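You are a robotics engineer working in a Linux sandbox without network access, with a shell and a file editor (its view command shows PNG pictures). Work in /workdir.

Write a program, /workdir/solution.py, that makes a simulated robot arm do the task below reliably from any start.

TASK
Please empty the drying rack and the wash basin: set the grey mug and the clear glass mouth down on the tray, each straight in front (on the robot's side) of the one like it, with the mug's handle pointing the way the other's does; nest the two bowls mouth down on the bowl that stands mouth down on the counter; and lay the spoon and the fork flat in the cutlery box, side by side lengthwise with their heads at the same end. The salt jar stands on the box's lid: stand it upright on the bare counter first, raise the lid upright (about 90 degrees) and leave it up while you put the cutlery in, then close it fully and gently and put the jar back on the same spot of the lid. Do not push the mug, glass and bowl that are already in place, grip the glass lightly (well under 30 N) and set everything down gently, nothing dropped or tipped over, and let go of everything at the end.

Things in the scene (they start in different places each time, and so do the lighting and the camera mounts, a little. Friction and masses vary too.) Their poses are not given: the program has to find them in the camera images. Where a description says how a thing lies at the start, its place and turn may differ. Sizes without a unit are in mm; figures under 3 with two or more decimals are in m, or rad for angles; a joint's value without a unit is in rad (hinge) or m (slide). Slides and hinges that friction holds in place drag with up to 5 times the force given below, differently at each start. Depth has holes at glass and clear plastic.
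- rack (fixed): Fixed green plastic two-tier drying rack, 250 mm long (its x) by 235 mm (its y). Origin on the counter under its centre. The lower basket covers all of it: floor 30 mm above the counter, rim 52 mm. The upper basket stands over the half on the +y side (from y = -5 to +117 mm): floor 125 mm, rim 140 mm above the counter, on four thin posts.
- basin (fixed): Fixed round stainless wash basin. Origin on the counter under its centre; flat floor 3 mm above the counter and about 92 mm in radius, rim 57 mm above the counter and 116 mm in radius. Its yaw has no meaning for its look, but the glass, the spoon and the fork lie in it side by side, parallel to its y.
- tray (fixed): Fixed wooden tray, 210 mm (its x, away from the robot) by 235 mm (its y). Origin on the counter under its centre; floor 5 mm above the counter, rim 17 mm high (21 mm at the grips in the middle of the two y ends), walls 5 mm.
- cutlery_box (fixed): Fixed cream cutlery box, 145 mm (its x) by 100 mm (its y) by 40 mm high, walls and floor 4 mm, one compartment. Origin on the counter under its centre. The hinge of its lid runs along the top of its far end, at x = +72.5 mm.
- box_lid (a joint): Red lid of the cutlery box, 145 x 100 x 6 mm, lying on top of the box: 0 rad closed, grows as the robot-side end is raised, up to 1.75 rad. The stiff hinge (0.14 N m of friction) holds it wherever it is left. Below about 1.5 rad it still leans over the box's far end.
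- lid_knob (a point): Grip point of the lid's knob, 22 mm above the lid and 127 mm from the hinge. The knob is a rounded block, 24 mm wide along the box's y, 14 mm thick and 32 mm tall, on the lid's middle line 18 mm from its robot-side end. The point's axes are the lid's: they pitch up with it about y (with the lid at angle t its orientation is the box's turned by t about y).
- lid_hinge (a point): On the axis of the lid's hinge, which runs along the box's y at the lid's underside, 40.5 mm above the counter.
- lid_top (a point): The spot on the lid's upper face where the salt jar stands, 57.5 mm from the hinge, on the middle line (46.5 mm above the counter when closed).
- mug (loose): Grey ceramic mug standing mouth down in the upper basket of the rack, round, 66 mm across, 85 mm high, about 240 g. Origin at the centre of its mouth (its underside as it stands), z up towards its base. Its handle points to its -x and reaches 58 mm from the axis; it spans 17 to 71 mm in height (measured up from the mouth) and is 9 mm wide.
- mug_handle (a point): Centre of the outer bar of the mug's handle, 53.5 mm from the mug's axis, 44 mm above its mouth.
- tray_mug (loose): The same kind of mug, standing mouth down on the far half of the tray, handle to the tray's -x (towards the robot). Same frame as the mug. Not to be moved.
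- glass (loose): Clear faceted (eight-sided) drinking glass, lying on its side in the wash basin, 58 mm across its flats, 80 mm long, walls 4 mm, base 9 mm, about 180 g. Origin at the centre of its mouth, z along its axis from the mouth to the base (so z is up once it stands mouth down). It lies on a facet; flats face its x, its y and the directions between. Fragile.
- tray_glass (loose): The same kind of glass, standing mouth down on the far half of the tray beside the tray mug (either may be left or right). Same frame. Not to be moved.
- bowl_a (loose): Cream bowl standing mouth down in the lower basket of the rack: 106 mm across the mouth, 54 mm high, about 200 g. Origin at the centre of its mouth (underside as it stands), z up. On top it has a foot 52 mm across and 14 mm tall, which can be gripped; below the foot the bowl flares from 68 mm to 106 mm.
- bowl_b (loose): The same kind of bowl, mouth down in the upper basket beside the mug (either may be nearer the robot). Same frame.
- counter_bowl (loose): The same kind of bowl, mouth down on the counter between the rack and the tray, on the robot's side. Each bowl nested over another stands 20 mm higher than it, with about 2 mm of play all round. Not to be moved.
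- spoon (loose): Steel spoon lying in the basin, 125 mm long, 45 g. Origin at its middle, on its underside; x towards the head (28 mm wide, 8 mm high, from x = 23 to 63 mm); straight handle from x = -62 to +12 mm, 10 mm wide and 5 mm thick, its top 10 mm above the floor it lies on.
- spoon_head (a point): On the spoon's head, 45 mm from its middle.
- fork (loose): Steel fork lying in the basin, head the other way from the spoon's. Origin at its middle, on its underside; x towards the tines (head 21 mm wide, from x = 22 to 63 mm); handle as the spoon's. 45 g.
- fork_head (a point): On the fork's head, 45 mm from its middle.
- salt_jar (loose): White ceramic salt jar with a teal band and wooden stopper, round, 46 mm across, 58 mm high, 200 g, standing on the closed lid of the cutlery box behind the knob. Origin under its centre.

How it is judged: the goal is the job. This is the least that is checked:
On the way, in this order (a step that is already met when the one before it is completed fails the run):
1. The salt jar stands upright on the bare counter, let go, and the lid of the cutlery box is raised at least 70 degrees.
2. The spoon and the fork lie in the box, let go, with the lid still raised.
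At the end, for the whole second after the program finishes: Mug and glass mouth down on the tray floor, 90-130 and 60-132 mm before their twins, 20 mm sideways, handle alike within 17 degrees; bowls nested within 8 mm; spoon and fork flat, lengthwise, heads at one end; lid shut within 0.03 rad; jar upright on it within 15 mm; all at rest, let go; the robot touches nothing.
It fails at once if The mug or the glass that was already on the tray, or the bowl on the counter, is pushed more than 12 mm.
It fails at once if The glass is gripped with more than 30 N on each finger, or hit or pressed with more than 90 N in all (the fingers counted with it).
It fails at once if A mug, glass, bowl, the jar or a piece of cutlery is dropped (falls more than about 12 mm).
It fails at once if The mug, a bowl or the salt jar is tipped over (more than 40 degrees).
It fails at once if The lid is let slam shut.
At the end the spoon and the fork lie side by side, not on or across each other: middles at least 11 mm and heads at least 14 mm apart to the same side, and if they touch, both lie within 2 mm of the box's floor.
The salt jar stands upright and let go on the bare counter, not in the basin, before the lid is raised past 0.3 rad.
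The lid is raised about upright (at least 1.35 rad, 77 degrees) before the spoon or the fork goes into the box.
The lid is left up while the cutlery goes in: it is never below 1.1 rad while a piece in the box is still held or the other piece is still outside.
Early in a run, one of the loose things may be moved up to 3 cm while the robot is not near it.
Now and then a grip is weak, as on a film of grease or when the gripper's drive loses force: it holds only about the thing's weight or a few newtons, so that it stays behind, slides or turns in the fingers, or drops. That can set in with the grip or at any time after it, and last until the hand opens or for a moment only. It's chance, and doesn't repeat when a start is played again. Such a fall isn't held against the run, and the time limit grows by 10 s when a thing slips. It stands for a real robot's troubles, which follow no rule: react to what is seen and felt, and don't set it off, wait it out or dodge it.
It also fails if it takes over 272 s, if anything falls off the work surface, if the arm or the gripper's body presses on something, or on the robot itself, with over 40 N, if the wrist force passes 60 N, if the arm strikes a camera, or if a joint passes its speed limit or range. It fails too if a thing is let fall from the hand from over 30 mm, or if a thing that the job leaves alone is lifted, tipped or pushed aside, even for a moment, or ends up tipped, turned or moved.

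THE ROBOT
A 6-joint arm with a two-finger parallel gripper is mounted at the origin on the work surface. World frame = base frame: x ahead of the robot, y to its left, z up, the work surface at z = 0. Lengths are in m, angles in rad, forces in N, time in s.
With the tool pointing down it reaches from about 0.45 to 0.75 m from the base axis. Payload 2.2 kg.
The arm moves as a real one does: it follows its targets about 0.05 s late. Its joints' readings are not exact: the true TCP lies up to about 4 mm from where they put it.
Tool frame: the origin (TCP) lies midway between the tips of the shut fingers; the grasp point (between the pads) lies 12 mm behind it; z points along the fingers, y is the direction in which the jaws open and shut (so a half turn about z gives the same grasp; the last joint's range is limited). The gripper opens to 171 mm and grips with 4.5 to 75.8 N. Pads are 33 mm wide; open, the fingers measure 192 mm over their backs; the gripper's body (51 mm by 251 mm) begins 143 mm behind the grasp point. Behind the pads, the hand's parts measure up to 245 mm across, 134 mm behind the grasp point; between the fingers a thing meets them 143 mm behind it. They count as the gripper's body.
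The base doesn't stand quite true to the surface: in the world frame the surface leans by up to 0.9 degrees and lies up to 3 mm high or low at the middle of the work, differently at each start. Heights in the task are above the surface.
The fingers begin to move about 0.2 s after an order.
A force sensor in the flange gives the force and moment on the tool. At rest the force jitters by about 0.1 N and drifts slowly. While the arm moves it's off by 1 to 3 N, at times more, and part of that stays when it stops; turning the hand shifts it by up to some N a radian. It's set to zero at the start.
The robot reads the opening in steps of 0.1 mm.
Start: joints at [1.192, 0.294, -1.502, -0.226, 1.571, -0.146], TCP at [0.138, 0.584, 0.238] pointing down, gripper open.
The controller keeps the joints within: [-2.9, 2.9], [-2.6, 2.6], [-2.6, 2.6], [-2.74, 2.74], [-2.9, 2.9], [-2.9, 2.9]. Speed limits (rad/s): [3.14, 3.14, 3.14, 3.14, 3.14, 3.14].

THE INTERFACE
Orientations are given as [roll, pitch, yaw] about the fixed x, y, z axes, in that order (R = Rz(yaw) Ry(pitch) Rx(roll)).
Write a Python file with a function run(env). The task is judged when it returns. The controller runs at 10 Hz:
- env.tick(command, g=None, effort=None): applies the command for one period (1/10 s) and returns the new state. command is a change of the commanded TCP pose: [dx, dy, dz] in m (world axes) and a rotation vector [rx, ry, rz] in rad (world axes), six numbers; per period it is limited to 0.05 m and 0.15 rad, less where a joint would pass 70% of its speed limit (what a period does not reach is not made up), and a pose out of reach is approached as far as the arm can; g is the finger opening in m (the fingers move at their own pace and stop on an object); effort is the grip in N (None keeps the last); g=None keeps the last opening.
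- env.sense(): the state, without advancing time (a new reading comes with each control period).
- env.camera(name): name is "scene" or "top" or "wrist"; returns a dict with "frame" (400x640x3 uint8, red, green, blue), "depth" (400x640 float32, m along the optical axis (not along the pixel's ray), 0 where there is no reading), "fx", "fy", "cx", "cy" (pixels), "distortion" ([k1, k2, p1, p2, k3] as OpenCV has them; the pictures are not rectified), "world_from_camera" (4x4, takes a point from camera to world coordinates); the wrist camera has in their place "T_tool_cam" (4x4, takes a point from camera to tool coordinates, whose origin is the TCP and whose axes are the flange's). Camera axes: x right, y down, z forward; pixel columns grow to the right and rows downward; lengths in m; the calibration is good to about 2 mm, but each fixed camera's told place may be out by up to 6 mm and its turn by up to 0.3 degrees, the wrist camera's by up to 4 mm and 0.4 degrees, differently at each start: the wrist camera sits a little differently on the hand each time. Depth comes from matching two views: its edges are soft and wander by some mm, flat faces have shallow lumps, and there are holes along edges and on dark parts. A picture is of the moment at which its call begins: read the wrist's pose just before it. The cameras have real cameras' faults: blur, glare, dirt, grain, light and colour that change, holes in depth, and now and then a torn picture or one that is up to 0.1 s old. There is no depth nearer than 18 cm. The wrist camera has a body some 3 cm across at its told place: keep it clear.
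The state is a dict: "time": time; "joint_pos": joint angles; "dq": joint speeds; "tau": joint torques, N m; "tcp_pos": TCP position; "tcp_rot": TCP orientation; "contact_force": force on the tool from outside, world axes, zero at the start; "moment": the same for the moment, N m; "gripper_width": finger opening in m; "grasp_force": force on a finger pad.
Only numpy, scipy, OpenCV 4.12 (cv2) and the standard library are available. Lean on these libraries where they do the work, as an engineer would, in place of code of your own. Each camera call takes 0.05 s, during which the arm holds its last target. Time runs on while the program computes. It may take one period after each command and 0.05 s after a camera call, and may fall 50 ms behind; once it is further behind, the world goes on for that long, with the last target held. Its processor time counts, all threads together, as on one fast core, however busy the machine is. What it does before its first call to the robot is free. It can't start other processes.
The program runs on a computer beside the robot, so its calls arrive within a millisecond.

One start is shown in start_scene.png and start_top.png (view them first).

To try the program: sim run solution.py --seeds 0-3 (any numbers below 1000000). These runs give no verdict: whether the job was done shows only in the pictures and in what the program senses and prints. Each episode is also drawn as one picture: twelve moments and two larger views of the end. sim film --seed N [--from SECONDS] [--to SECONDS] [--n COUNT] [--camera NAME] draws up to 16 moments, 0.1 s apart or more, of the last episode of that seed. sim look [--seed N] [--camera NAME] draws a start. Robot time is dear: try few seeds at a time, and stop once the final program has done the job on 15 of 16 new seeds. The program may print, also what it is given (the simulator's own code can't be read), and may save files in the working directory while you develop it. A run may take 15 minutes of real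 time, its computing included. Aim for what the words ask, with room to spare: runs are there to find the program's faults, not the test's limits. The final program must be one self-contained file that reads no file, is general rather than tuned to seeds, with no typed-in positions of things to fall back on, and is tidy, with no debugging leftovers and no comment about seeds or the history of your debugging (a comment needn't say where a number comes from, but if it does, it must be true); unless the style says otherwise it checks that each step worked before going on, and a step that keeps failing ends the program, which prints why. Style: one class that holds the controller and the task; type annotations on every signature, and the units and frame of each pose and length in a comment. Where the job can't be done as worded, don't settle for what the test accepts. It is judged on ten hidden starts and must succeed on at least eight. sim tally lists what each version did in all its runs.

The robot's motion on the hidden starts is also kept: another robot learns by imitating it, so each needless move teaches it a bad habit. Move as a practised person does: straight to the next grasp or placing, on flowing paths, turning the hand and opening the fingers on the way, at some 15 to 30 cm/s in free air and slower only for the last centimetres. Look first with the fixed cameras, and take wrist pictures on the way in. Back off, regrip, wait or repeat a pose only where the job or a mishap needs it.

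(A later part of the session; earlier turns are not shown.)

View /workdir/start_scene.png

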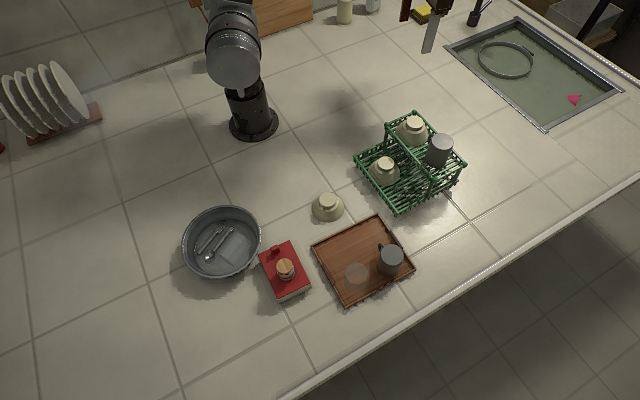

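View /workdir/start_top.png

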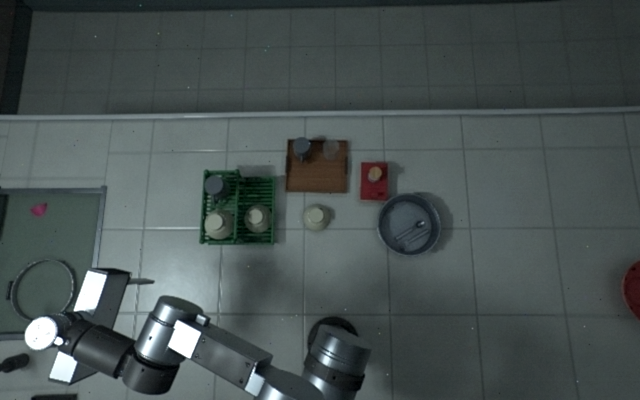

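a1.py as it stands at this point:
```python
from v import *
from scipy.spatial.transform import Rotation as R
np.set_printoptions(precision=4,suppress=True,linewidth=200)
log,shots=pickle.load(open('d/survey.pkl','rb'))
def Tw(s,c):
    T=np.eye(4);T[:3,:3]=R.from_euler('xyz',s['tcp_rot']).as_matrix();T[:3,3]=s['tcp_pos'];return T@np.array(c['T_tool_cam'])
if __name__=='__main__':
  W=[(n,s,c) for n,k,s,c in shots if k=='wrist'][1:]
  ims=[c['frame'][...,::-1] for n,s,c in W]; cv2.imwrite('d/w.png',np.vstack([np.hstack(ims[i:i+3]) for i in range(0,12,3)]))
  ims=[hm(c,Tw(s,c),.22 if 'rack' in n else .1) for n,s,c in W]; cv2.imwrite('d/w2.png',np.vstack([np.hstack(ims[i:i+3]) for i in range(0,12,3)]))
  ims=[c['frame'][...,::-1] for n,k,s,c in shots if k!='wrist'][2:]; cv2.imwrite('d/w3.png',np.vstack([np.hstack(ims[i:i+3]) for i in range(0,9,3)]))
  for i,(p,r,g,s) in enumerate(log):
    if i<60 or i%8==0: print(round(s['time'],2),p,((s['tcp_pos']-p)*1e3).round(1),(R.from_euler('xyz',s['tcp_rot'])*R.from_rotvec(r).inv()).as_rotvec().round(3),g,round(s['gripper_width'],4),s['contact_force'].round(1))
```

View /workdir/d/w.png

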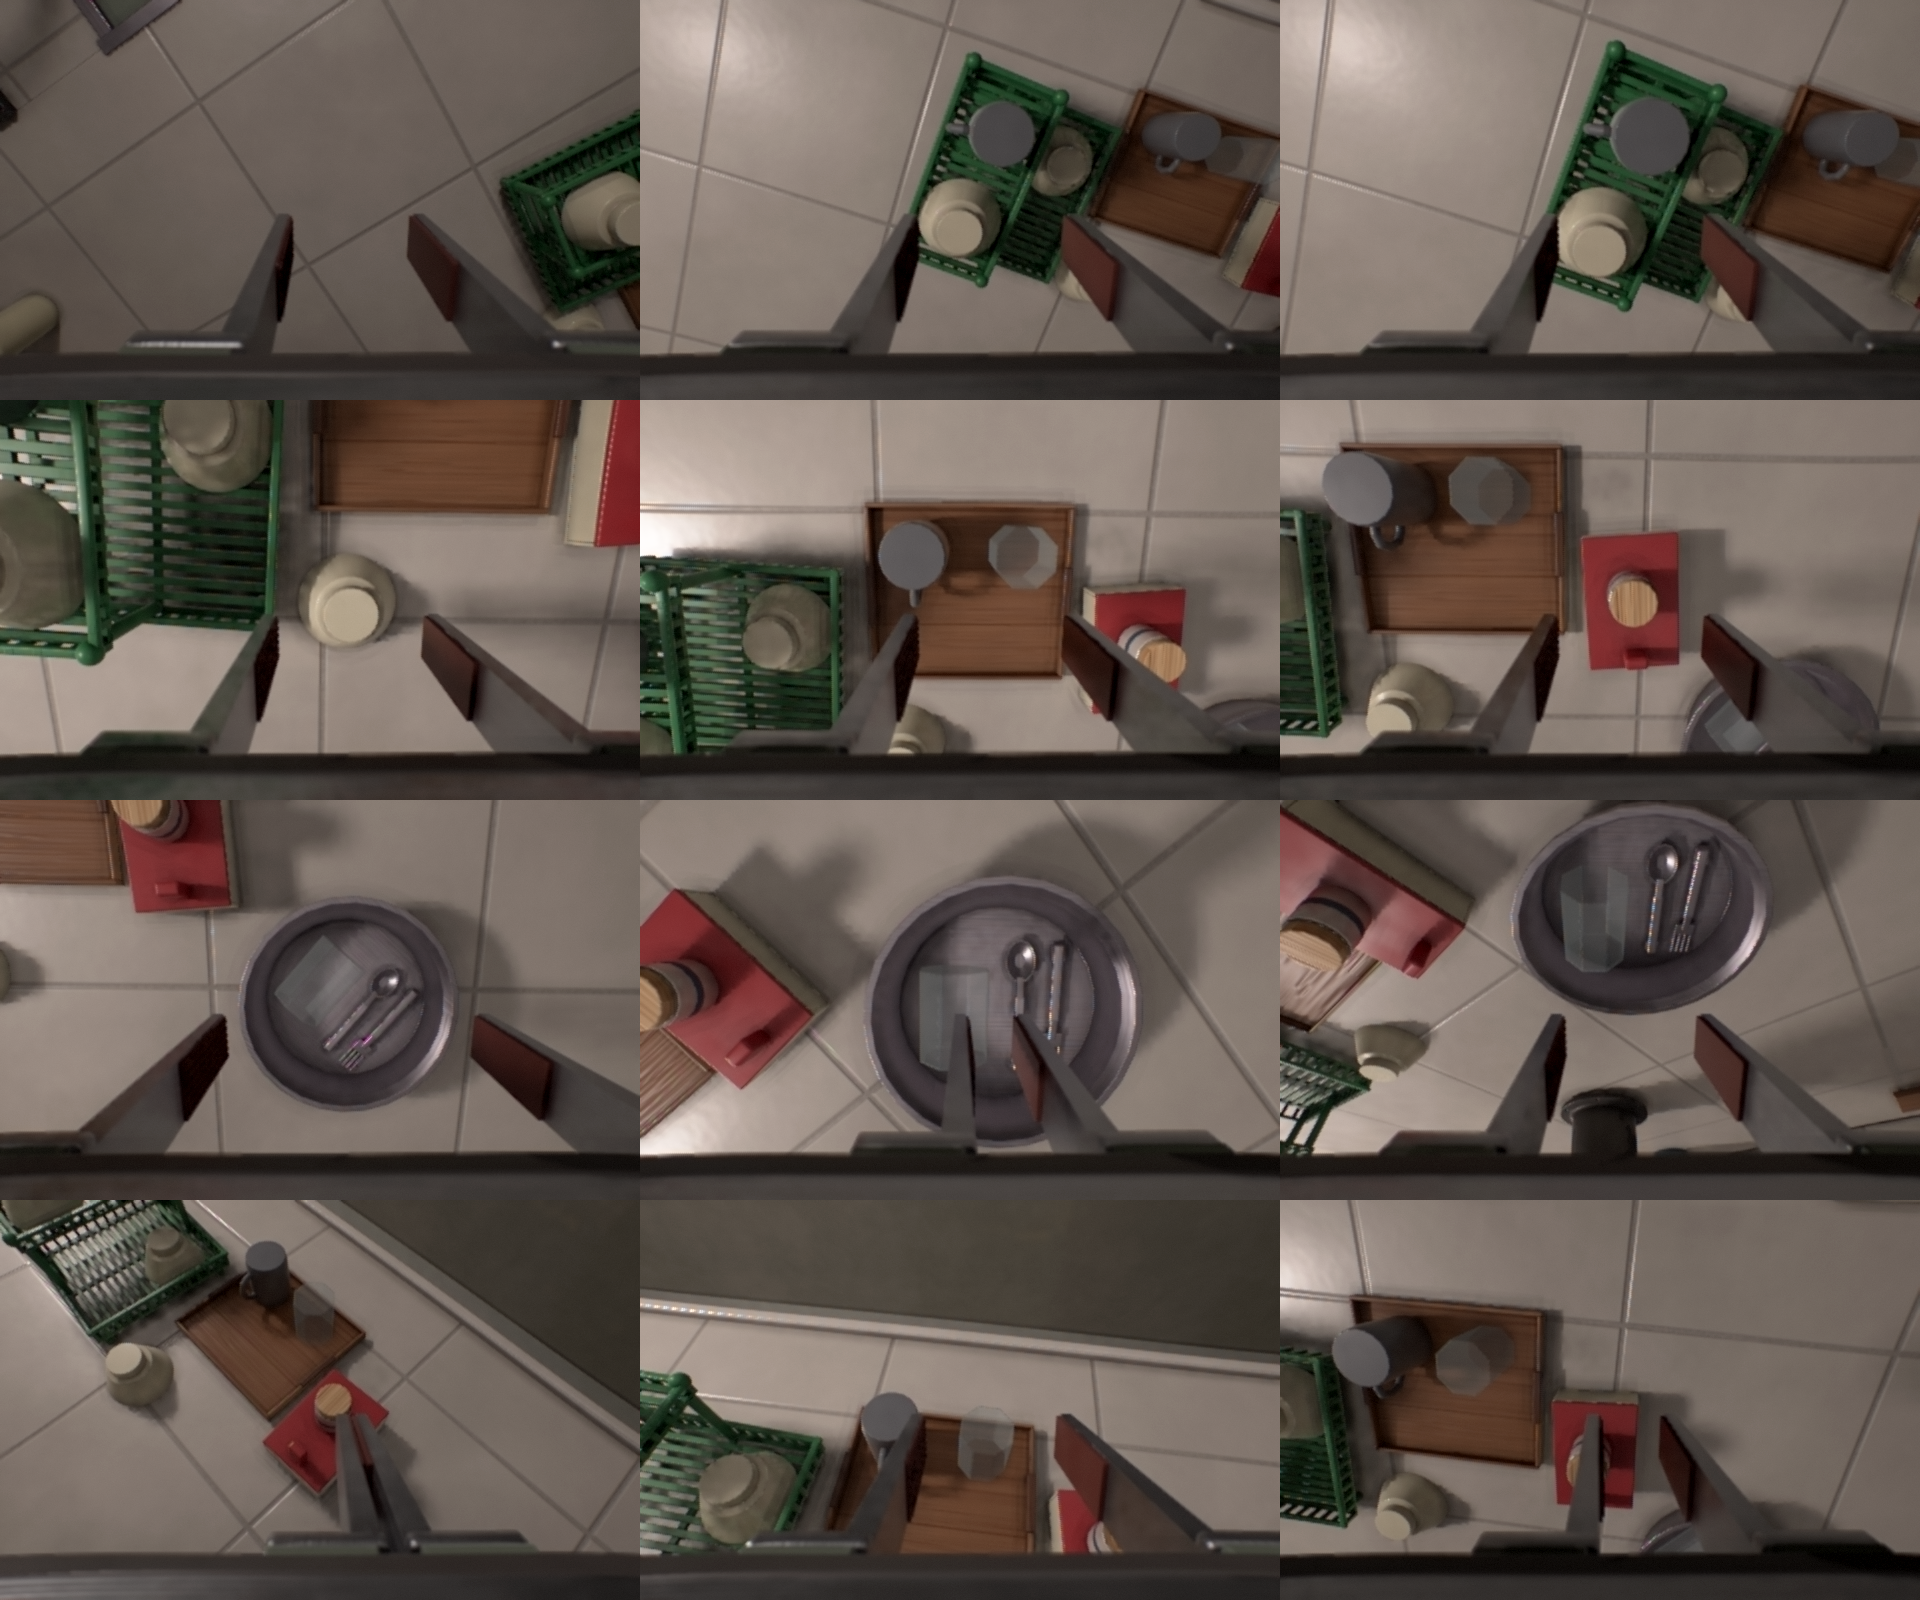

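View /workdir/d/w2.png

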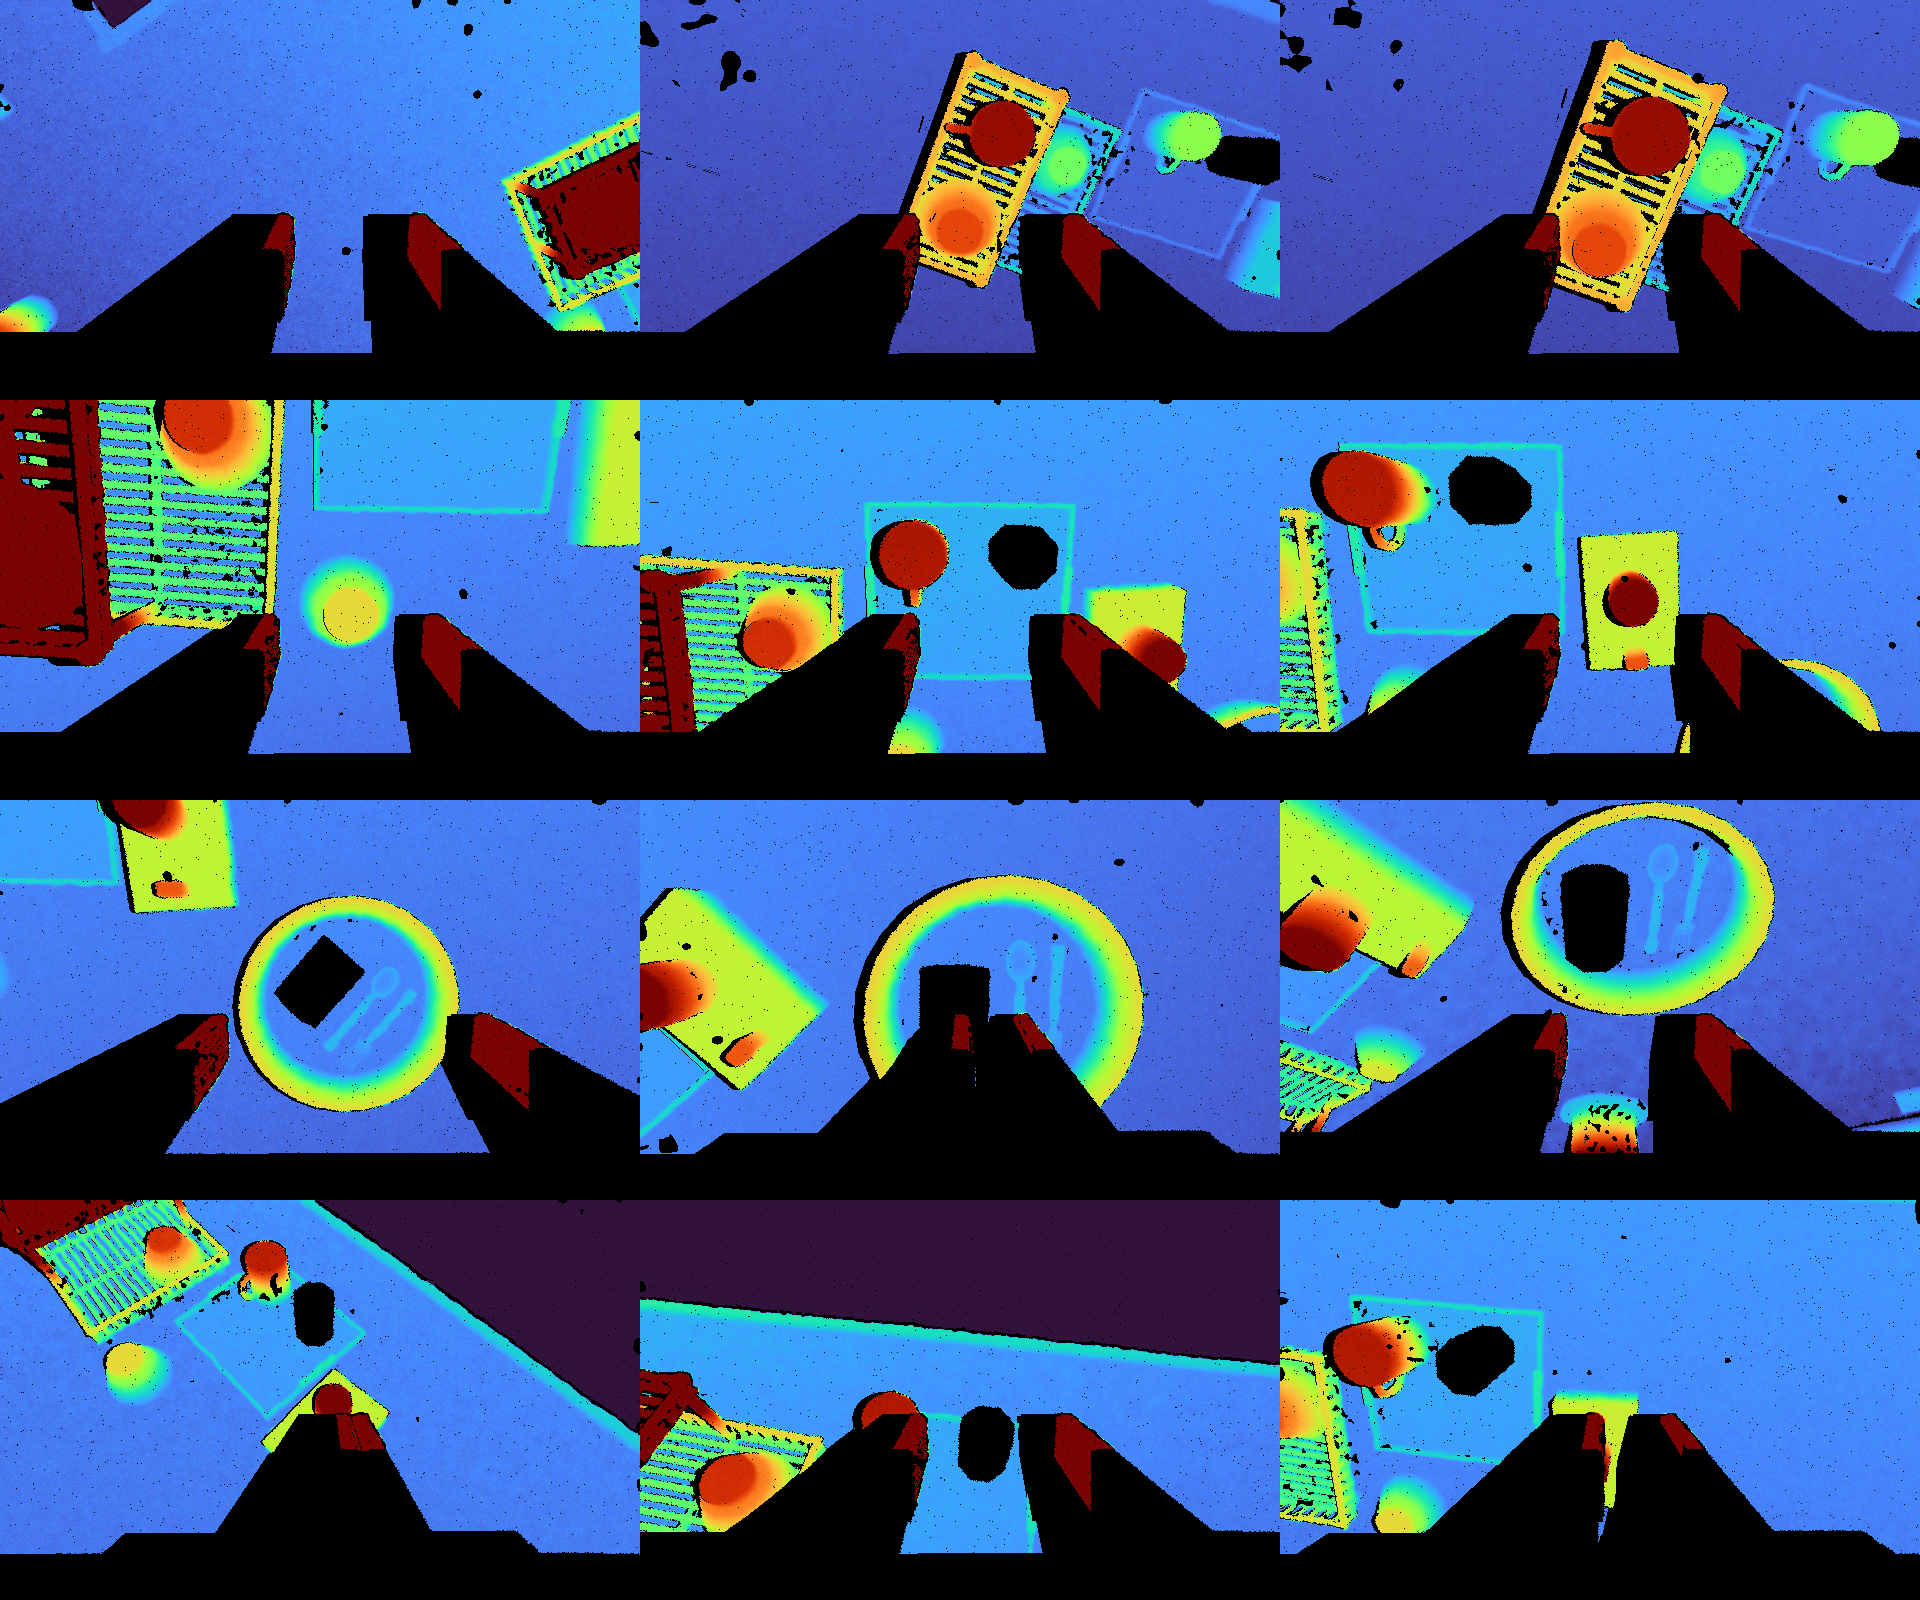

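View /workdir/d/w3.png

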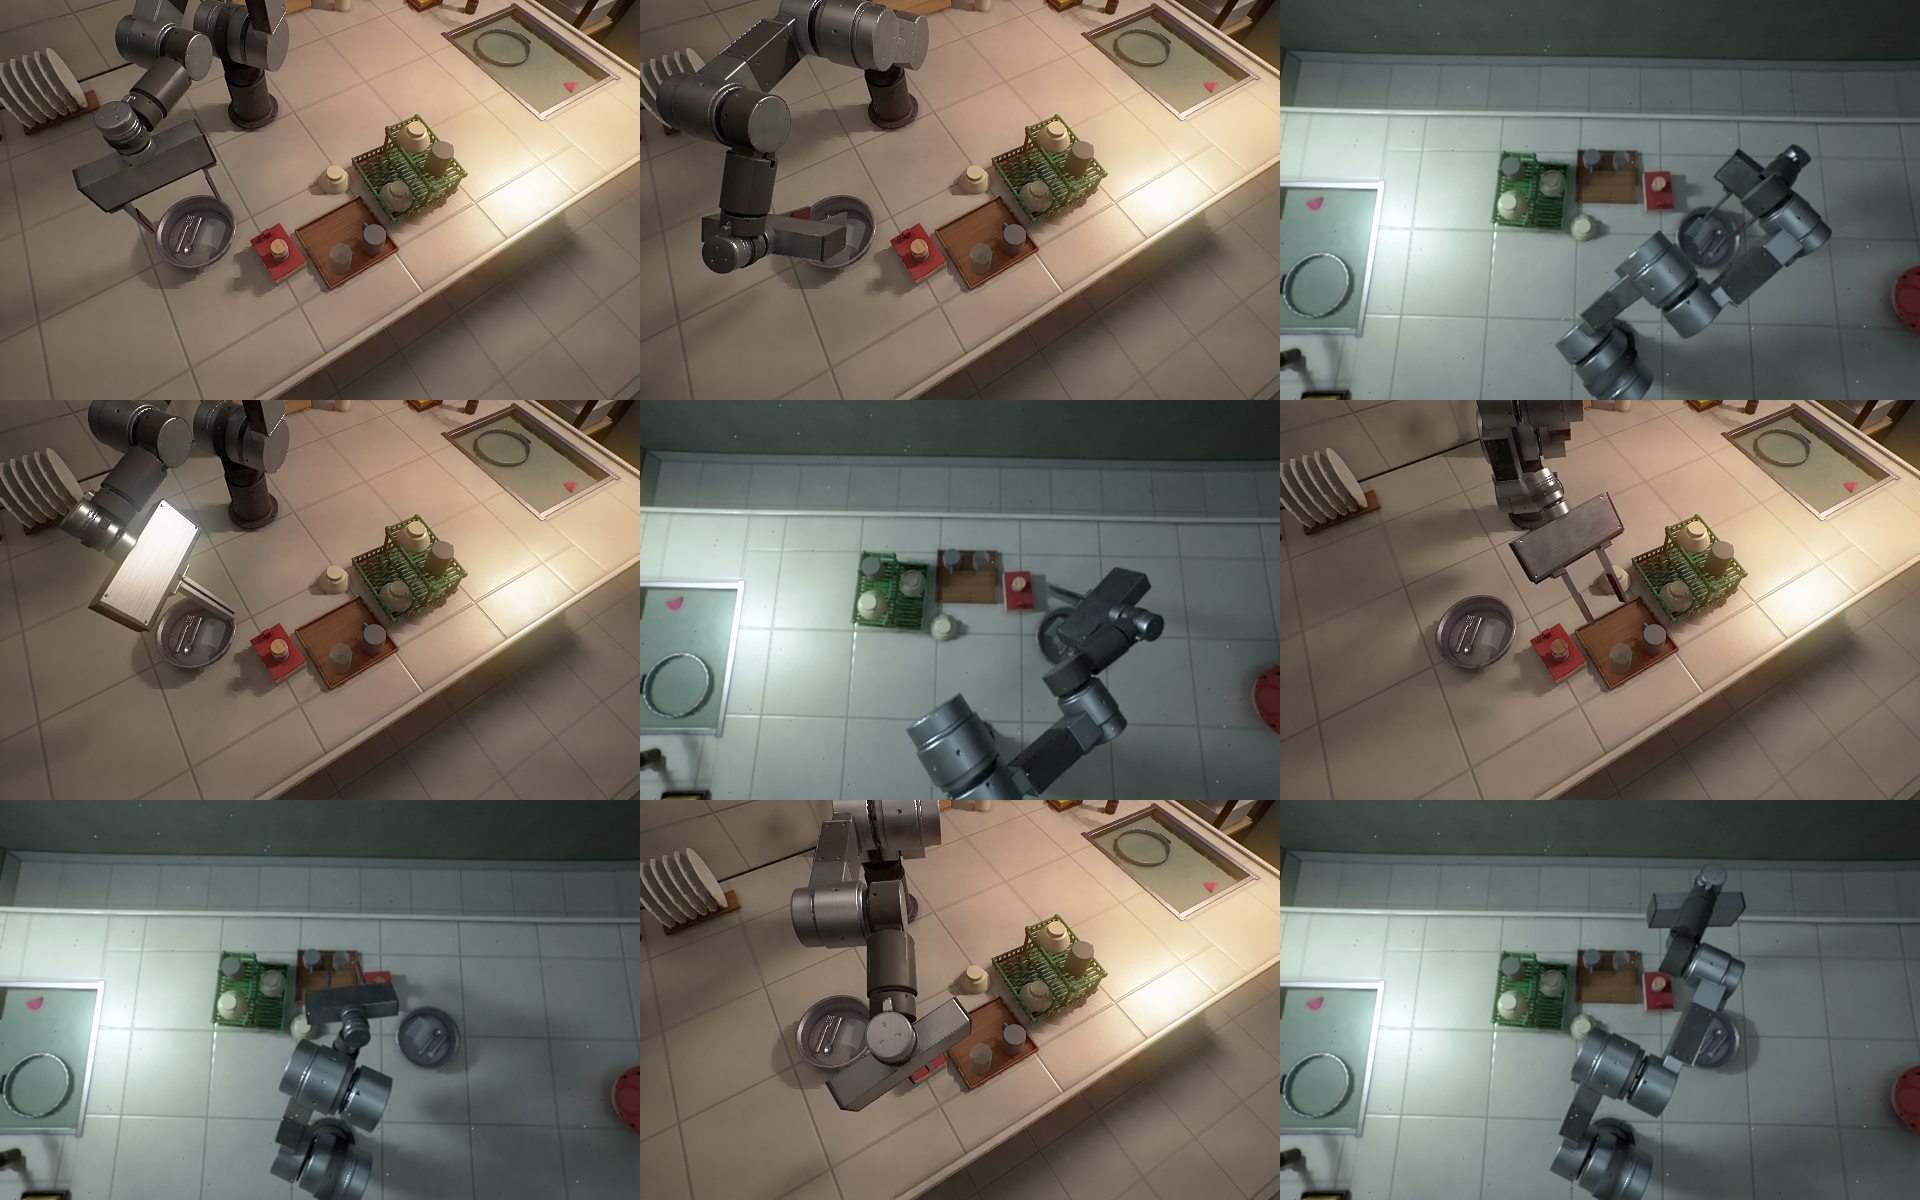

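```bash
cd /workdir; cat > a2.py <<'E'
from a1 import *
from scipy.optimize import least_squares
Q=np.array([l[3]['joint_pos'] for l in log]);P=np.array([l[3]['tcp_pos'] for l in log]);Rr=R.from_euler('xyz',[l[3]['tcp_rot'] for l in log])
print(Q.min(0),Q.max(0))
def rot(x):
    r=R.identity(len(Q))
    for i in range(6): r=r*R.from_rotvec(Q[:,i:i+1]*x[3*i:3*i+3]/np.linalg.norm(x[3*i:3*i+3]))
    return ((r*R.from_rotvec(x[18:]))*Rr.inv()).as_rotvec().ravel()
best=None
for k in range(12):
    x=np.r_[0,0,1,0,1,0,0,-1,0,0,1,0,np.random.randn(9)]
    o=least_squares(rot,x,max_nfev=40)
    if best is None or o.cost<best.cost: best=o
W=best.x[:18].reshape(6,3);W/=np.linalg.norm(W,axis=1)[:,None];print(best.cost,W,R.from_rotvec(best.x[18:]).as_matrix())
W=W.round()
r=R.identity(len(Q));A=[r.as_matrix()]
for i in range(6): r=r*R.from_rotvec(Q[:,i:i+1]*W[i]);A.append(r.as_matrix())
A=np.concatenate(A,2).reshape(-1,21);x=np.linalg.lstsq(A,P.ravel(),rcond=1e-8)[0];print(x.reshape(7,3).round(5).tolist(),abs(A@x-P.ravel()).max())
for n,k,s,c in shots:
    if k=='wrist':print(n,s['joint_pos'],s['contact_force'].round(1),s['moment'].round(2))
# fingers in tool frame
ims=[]
for sd in range(6):
    d=pickle.load(open(f'd/s{sd}.pkl','rb'))
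    im=np.zeros((420,1200,3),np.uint8)
    for c in d['wrist']:
        p=cloud(c,np.array(c['T_tool_cam']))[(c['depth']>0)&(c['depth']<.3)]*1e3
        for j,sg in enumerate((-1,1)):
            q=p[p[:,1]*sg>0]
            for u,v in ((q[:,0]*5+150+600*j,q[:,2]*5+370),((q[:,1]-sg*85.7)*5+450+600*j,q[:,2]*5+370)):
                ok=(u>0)&(u<1199)&(v>0)&(v<419);im[v[ok].astype(int),u[ok].astype(int)]=255
    im[370,:,2]=255;im[:,150::300,2]=255;ims.append(im)
cv2.imwrite('d/w.png',np.vstack(ims[:4]))
E
python3 a2.py
```

View /workdir/d/w.png

```text
[-0.9718 -0.2768 -2.511  -2.3634  1.486  -1.8208] [ 1.1915  0.9078 -0.5568  0.7553  2.2687  0.1335]
2.436923732922273e-29 [[ 0.  0.  1.]
 [ 0.  1.  0.]
 [-0. -1. -0.]
 [ 0.  1. -0.]
 [ 0. -0.  1.]
 [-0. -1. -0.]] [[ 0. -1. -0.]
 [-0.  0. -1.]
 [ 1.  0. -0.]]
[[0.0, -0.0, 0.15961], [-0.0, 0.02186, 0.15961], [0.0, 0.02186, 0.31466], [0.0, 0.02186, 0.28718], [-0.0, 0.02186, 0.11122], [0.0, -0.15878, 0.11122], [0.0, -0.15878, -0.0]] 7.771561172376096e-16
start [ 1.1915  0.2943 -1.5124 -0.2203  1.5708 -0.1463] [0. 0. 0.] [-0.01  0.    0.  ]
g80 [ 1.0755  0.2259 -1.2945  0.0354  1.5674  0.075 ] [ 0.1 -1.2 -1.4] [-0.08  0.04  0.  ]
rack [ 0.432   0.3265 -1.1635  0.0659  1.5667  0.1315] [-0.8 -1.3 -0.2] [-0.05  0.05 -0.01]
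rack2 [ 0.4319  0.3309 -1.3662 -0.1418  1.5665  0.1315] [ 0.5 -1.7 -0.5] [-0.06  0.05 -0.01]
bowl [ 0.0445 -0.073  -2.3317 -0.705   1.568   0.044 ] [ 0.  -2.2 -1.3] [-0.05  0.07 -0.02]
tray [-0.1326  0.4003 -1.5588 -0.4037  1.5706 -0.1328] [-0.1 -2.9 -1. ] [-0.07  0.06 -0.02]
box [-0.4369  0.306  -1.7296 -0.4798  1.5756 -0.4378] [-0.  -2.5 -1.1] [-0.05  0.05 -0.02]
basin [-0.896   0.1189 -1.9627 -0.5225  1.5816 -0.8966] [ 0.1 -2.3 -0.7] [-0.06  0.06 -0.02]
basin2 [-0.89    0.2944 -2.0966 -0.8358  1.5715 -0.1904] [-0.5 -3.6 -0.6] [-0.05  0.06 -0.02]
basin3 [-0.8378  0.8938 -0.562   0.7553  1.4861 -0.1103] [-0.7 -2.7 -1.1] [-0.72 -0.73 -0.  ]
shut [-0.9718  0.1057 -1.8011 -0.1863  2.2092 -1.8208] [-0.  -1.5  0.2] [-0.77  0.75 -0.02]
tilt [-0.398   0.7098 -2.4705 -2.3633  1.9255 -0.3738] [ 1.  -1.9  0. ] [-0.16  1.26 -0.03]
lidup [-0.4329  0.8498 -0.643   0.2338  1.5772 -0.5131] [ 0.1 -1.9 -0.7] [-0.19 -0.21 -0.02]
```

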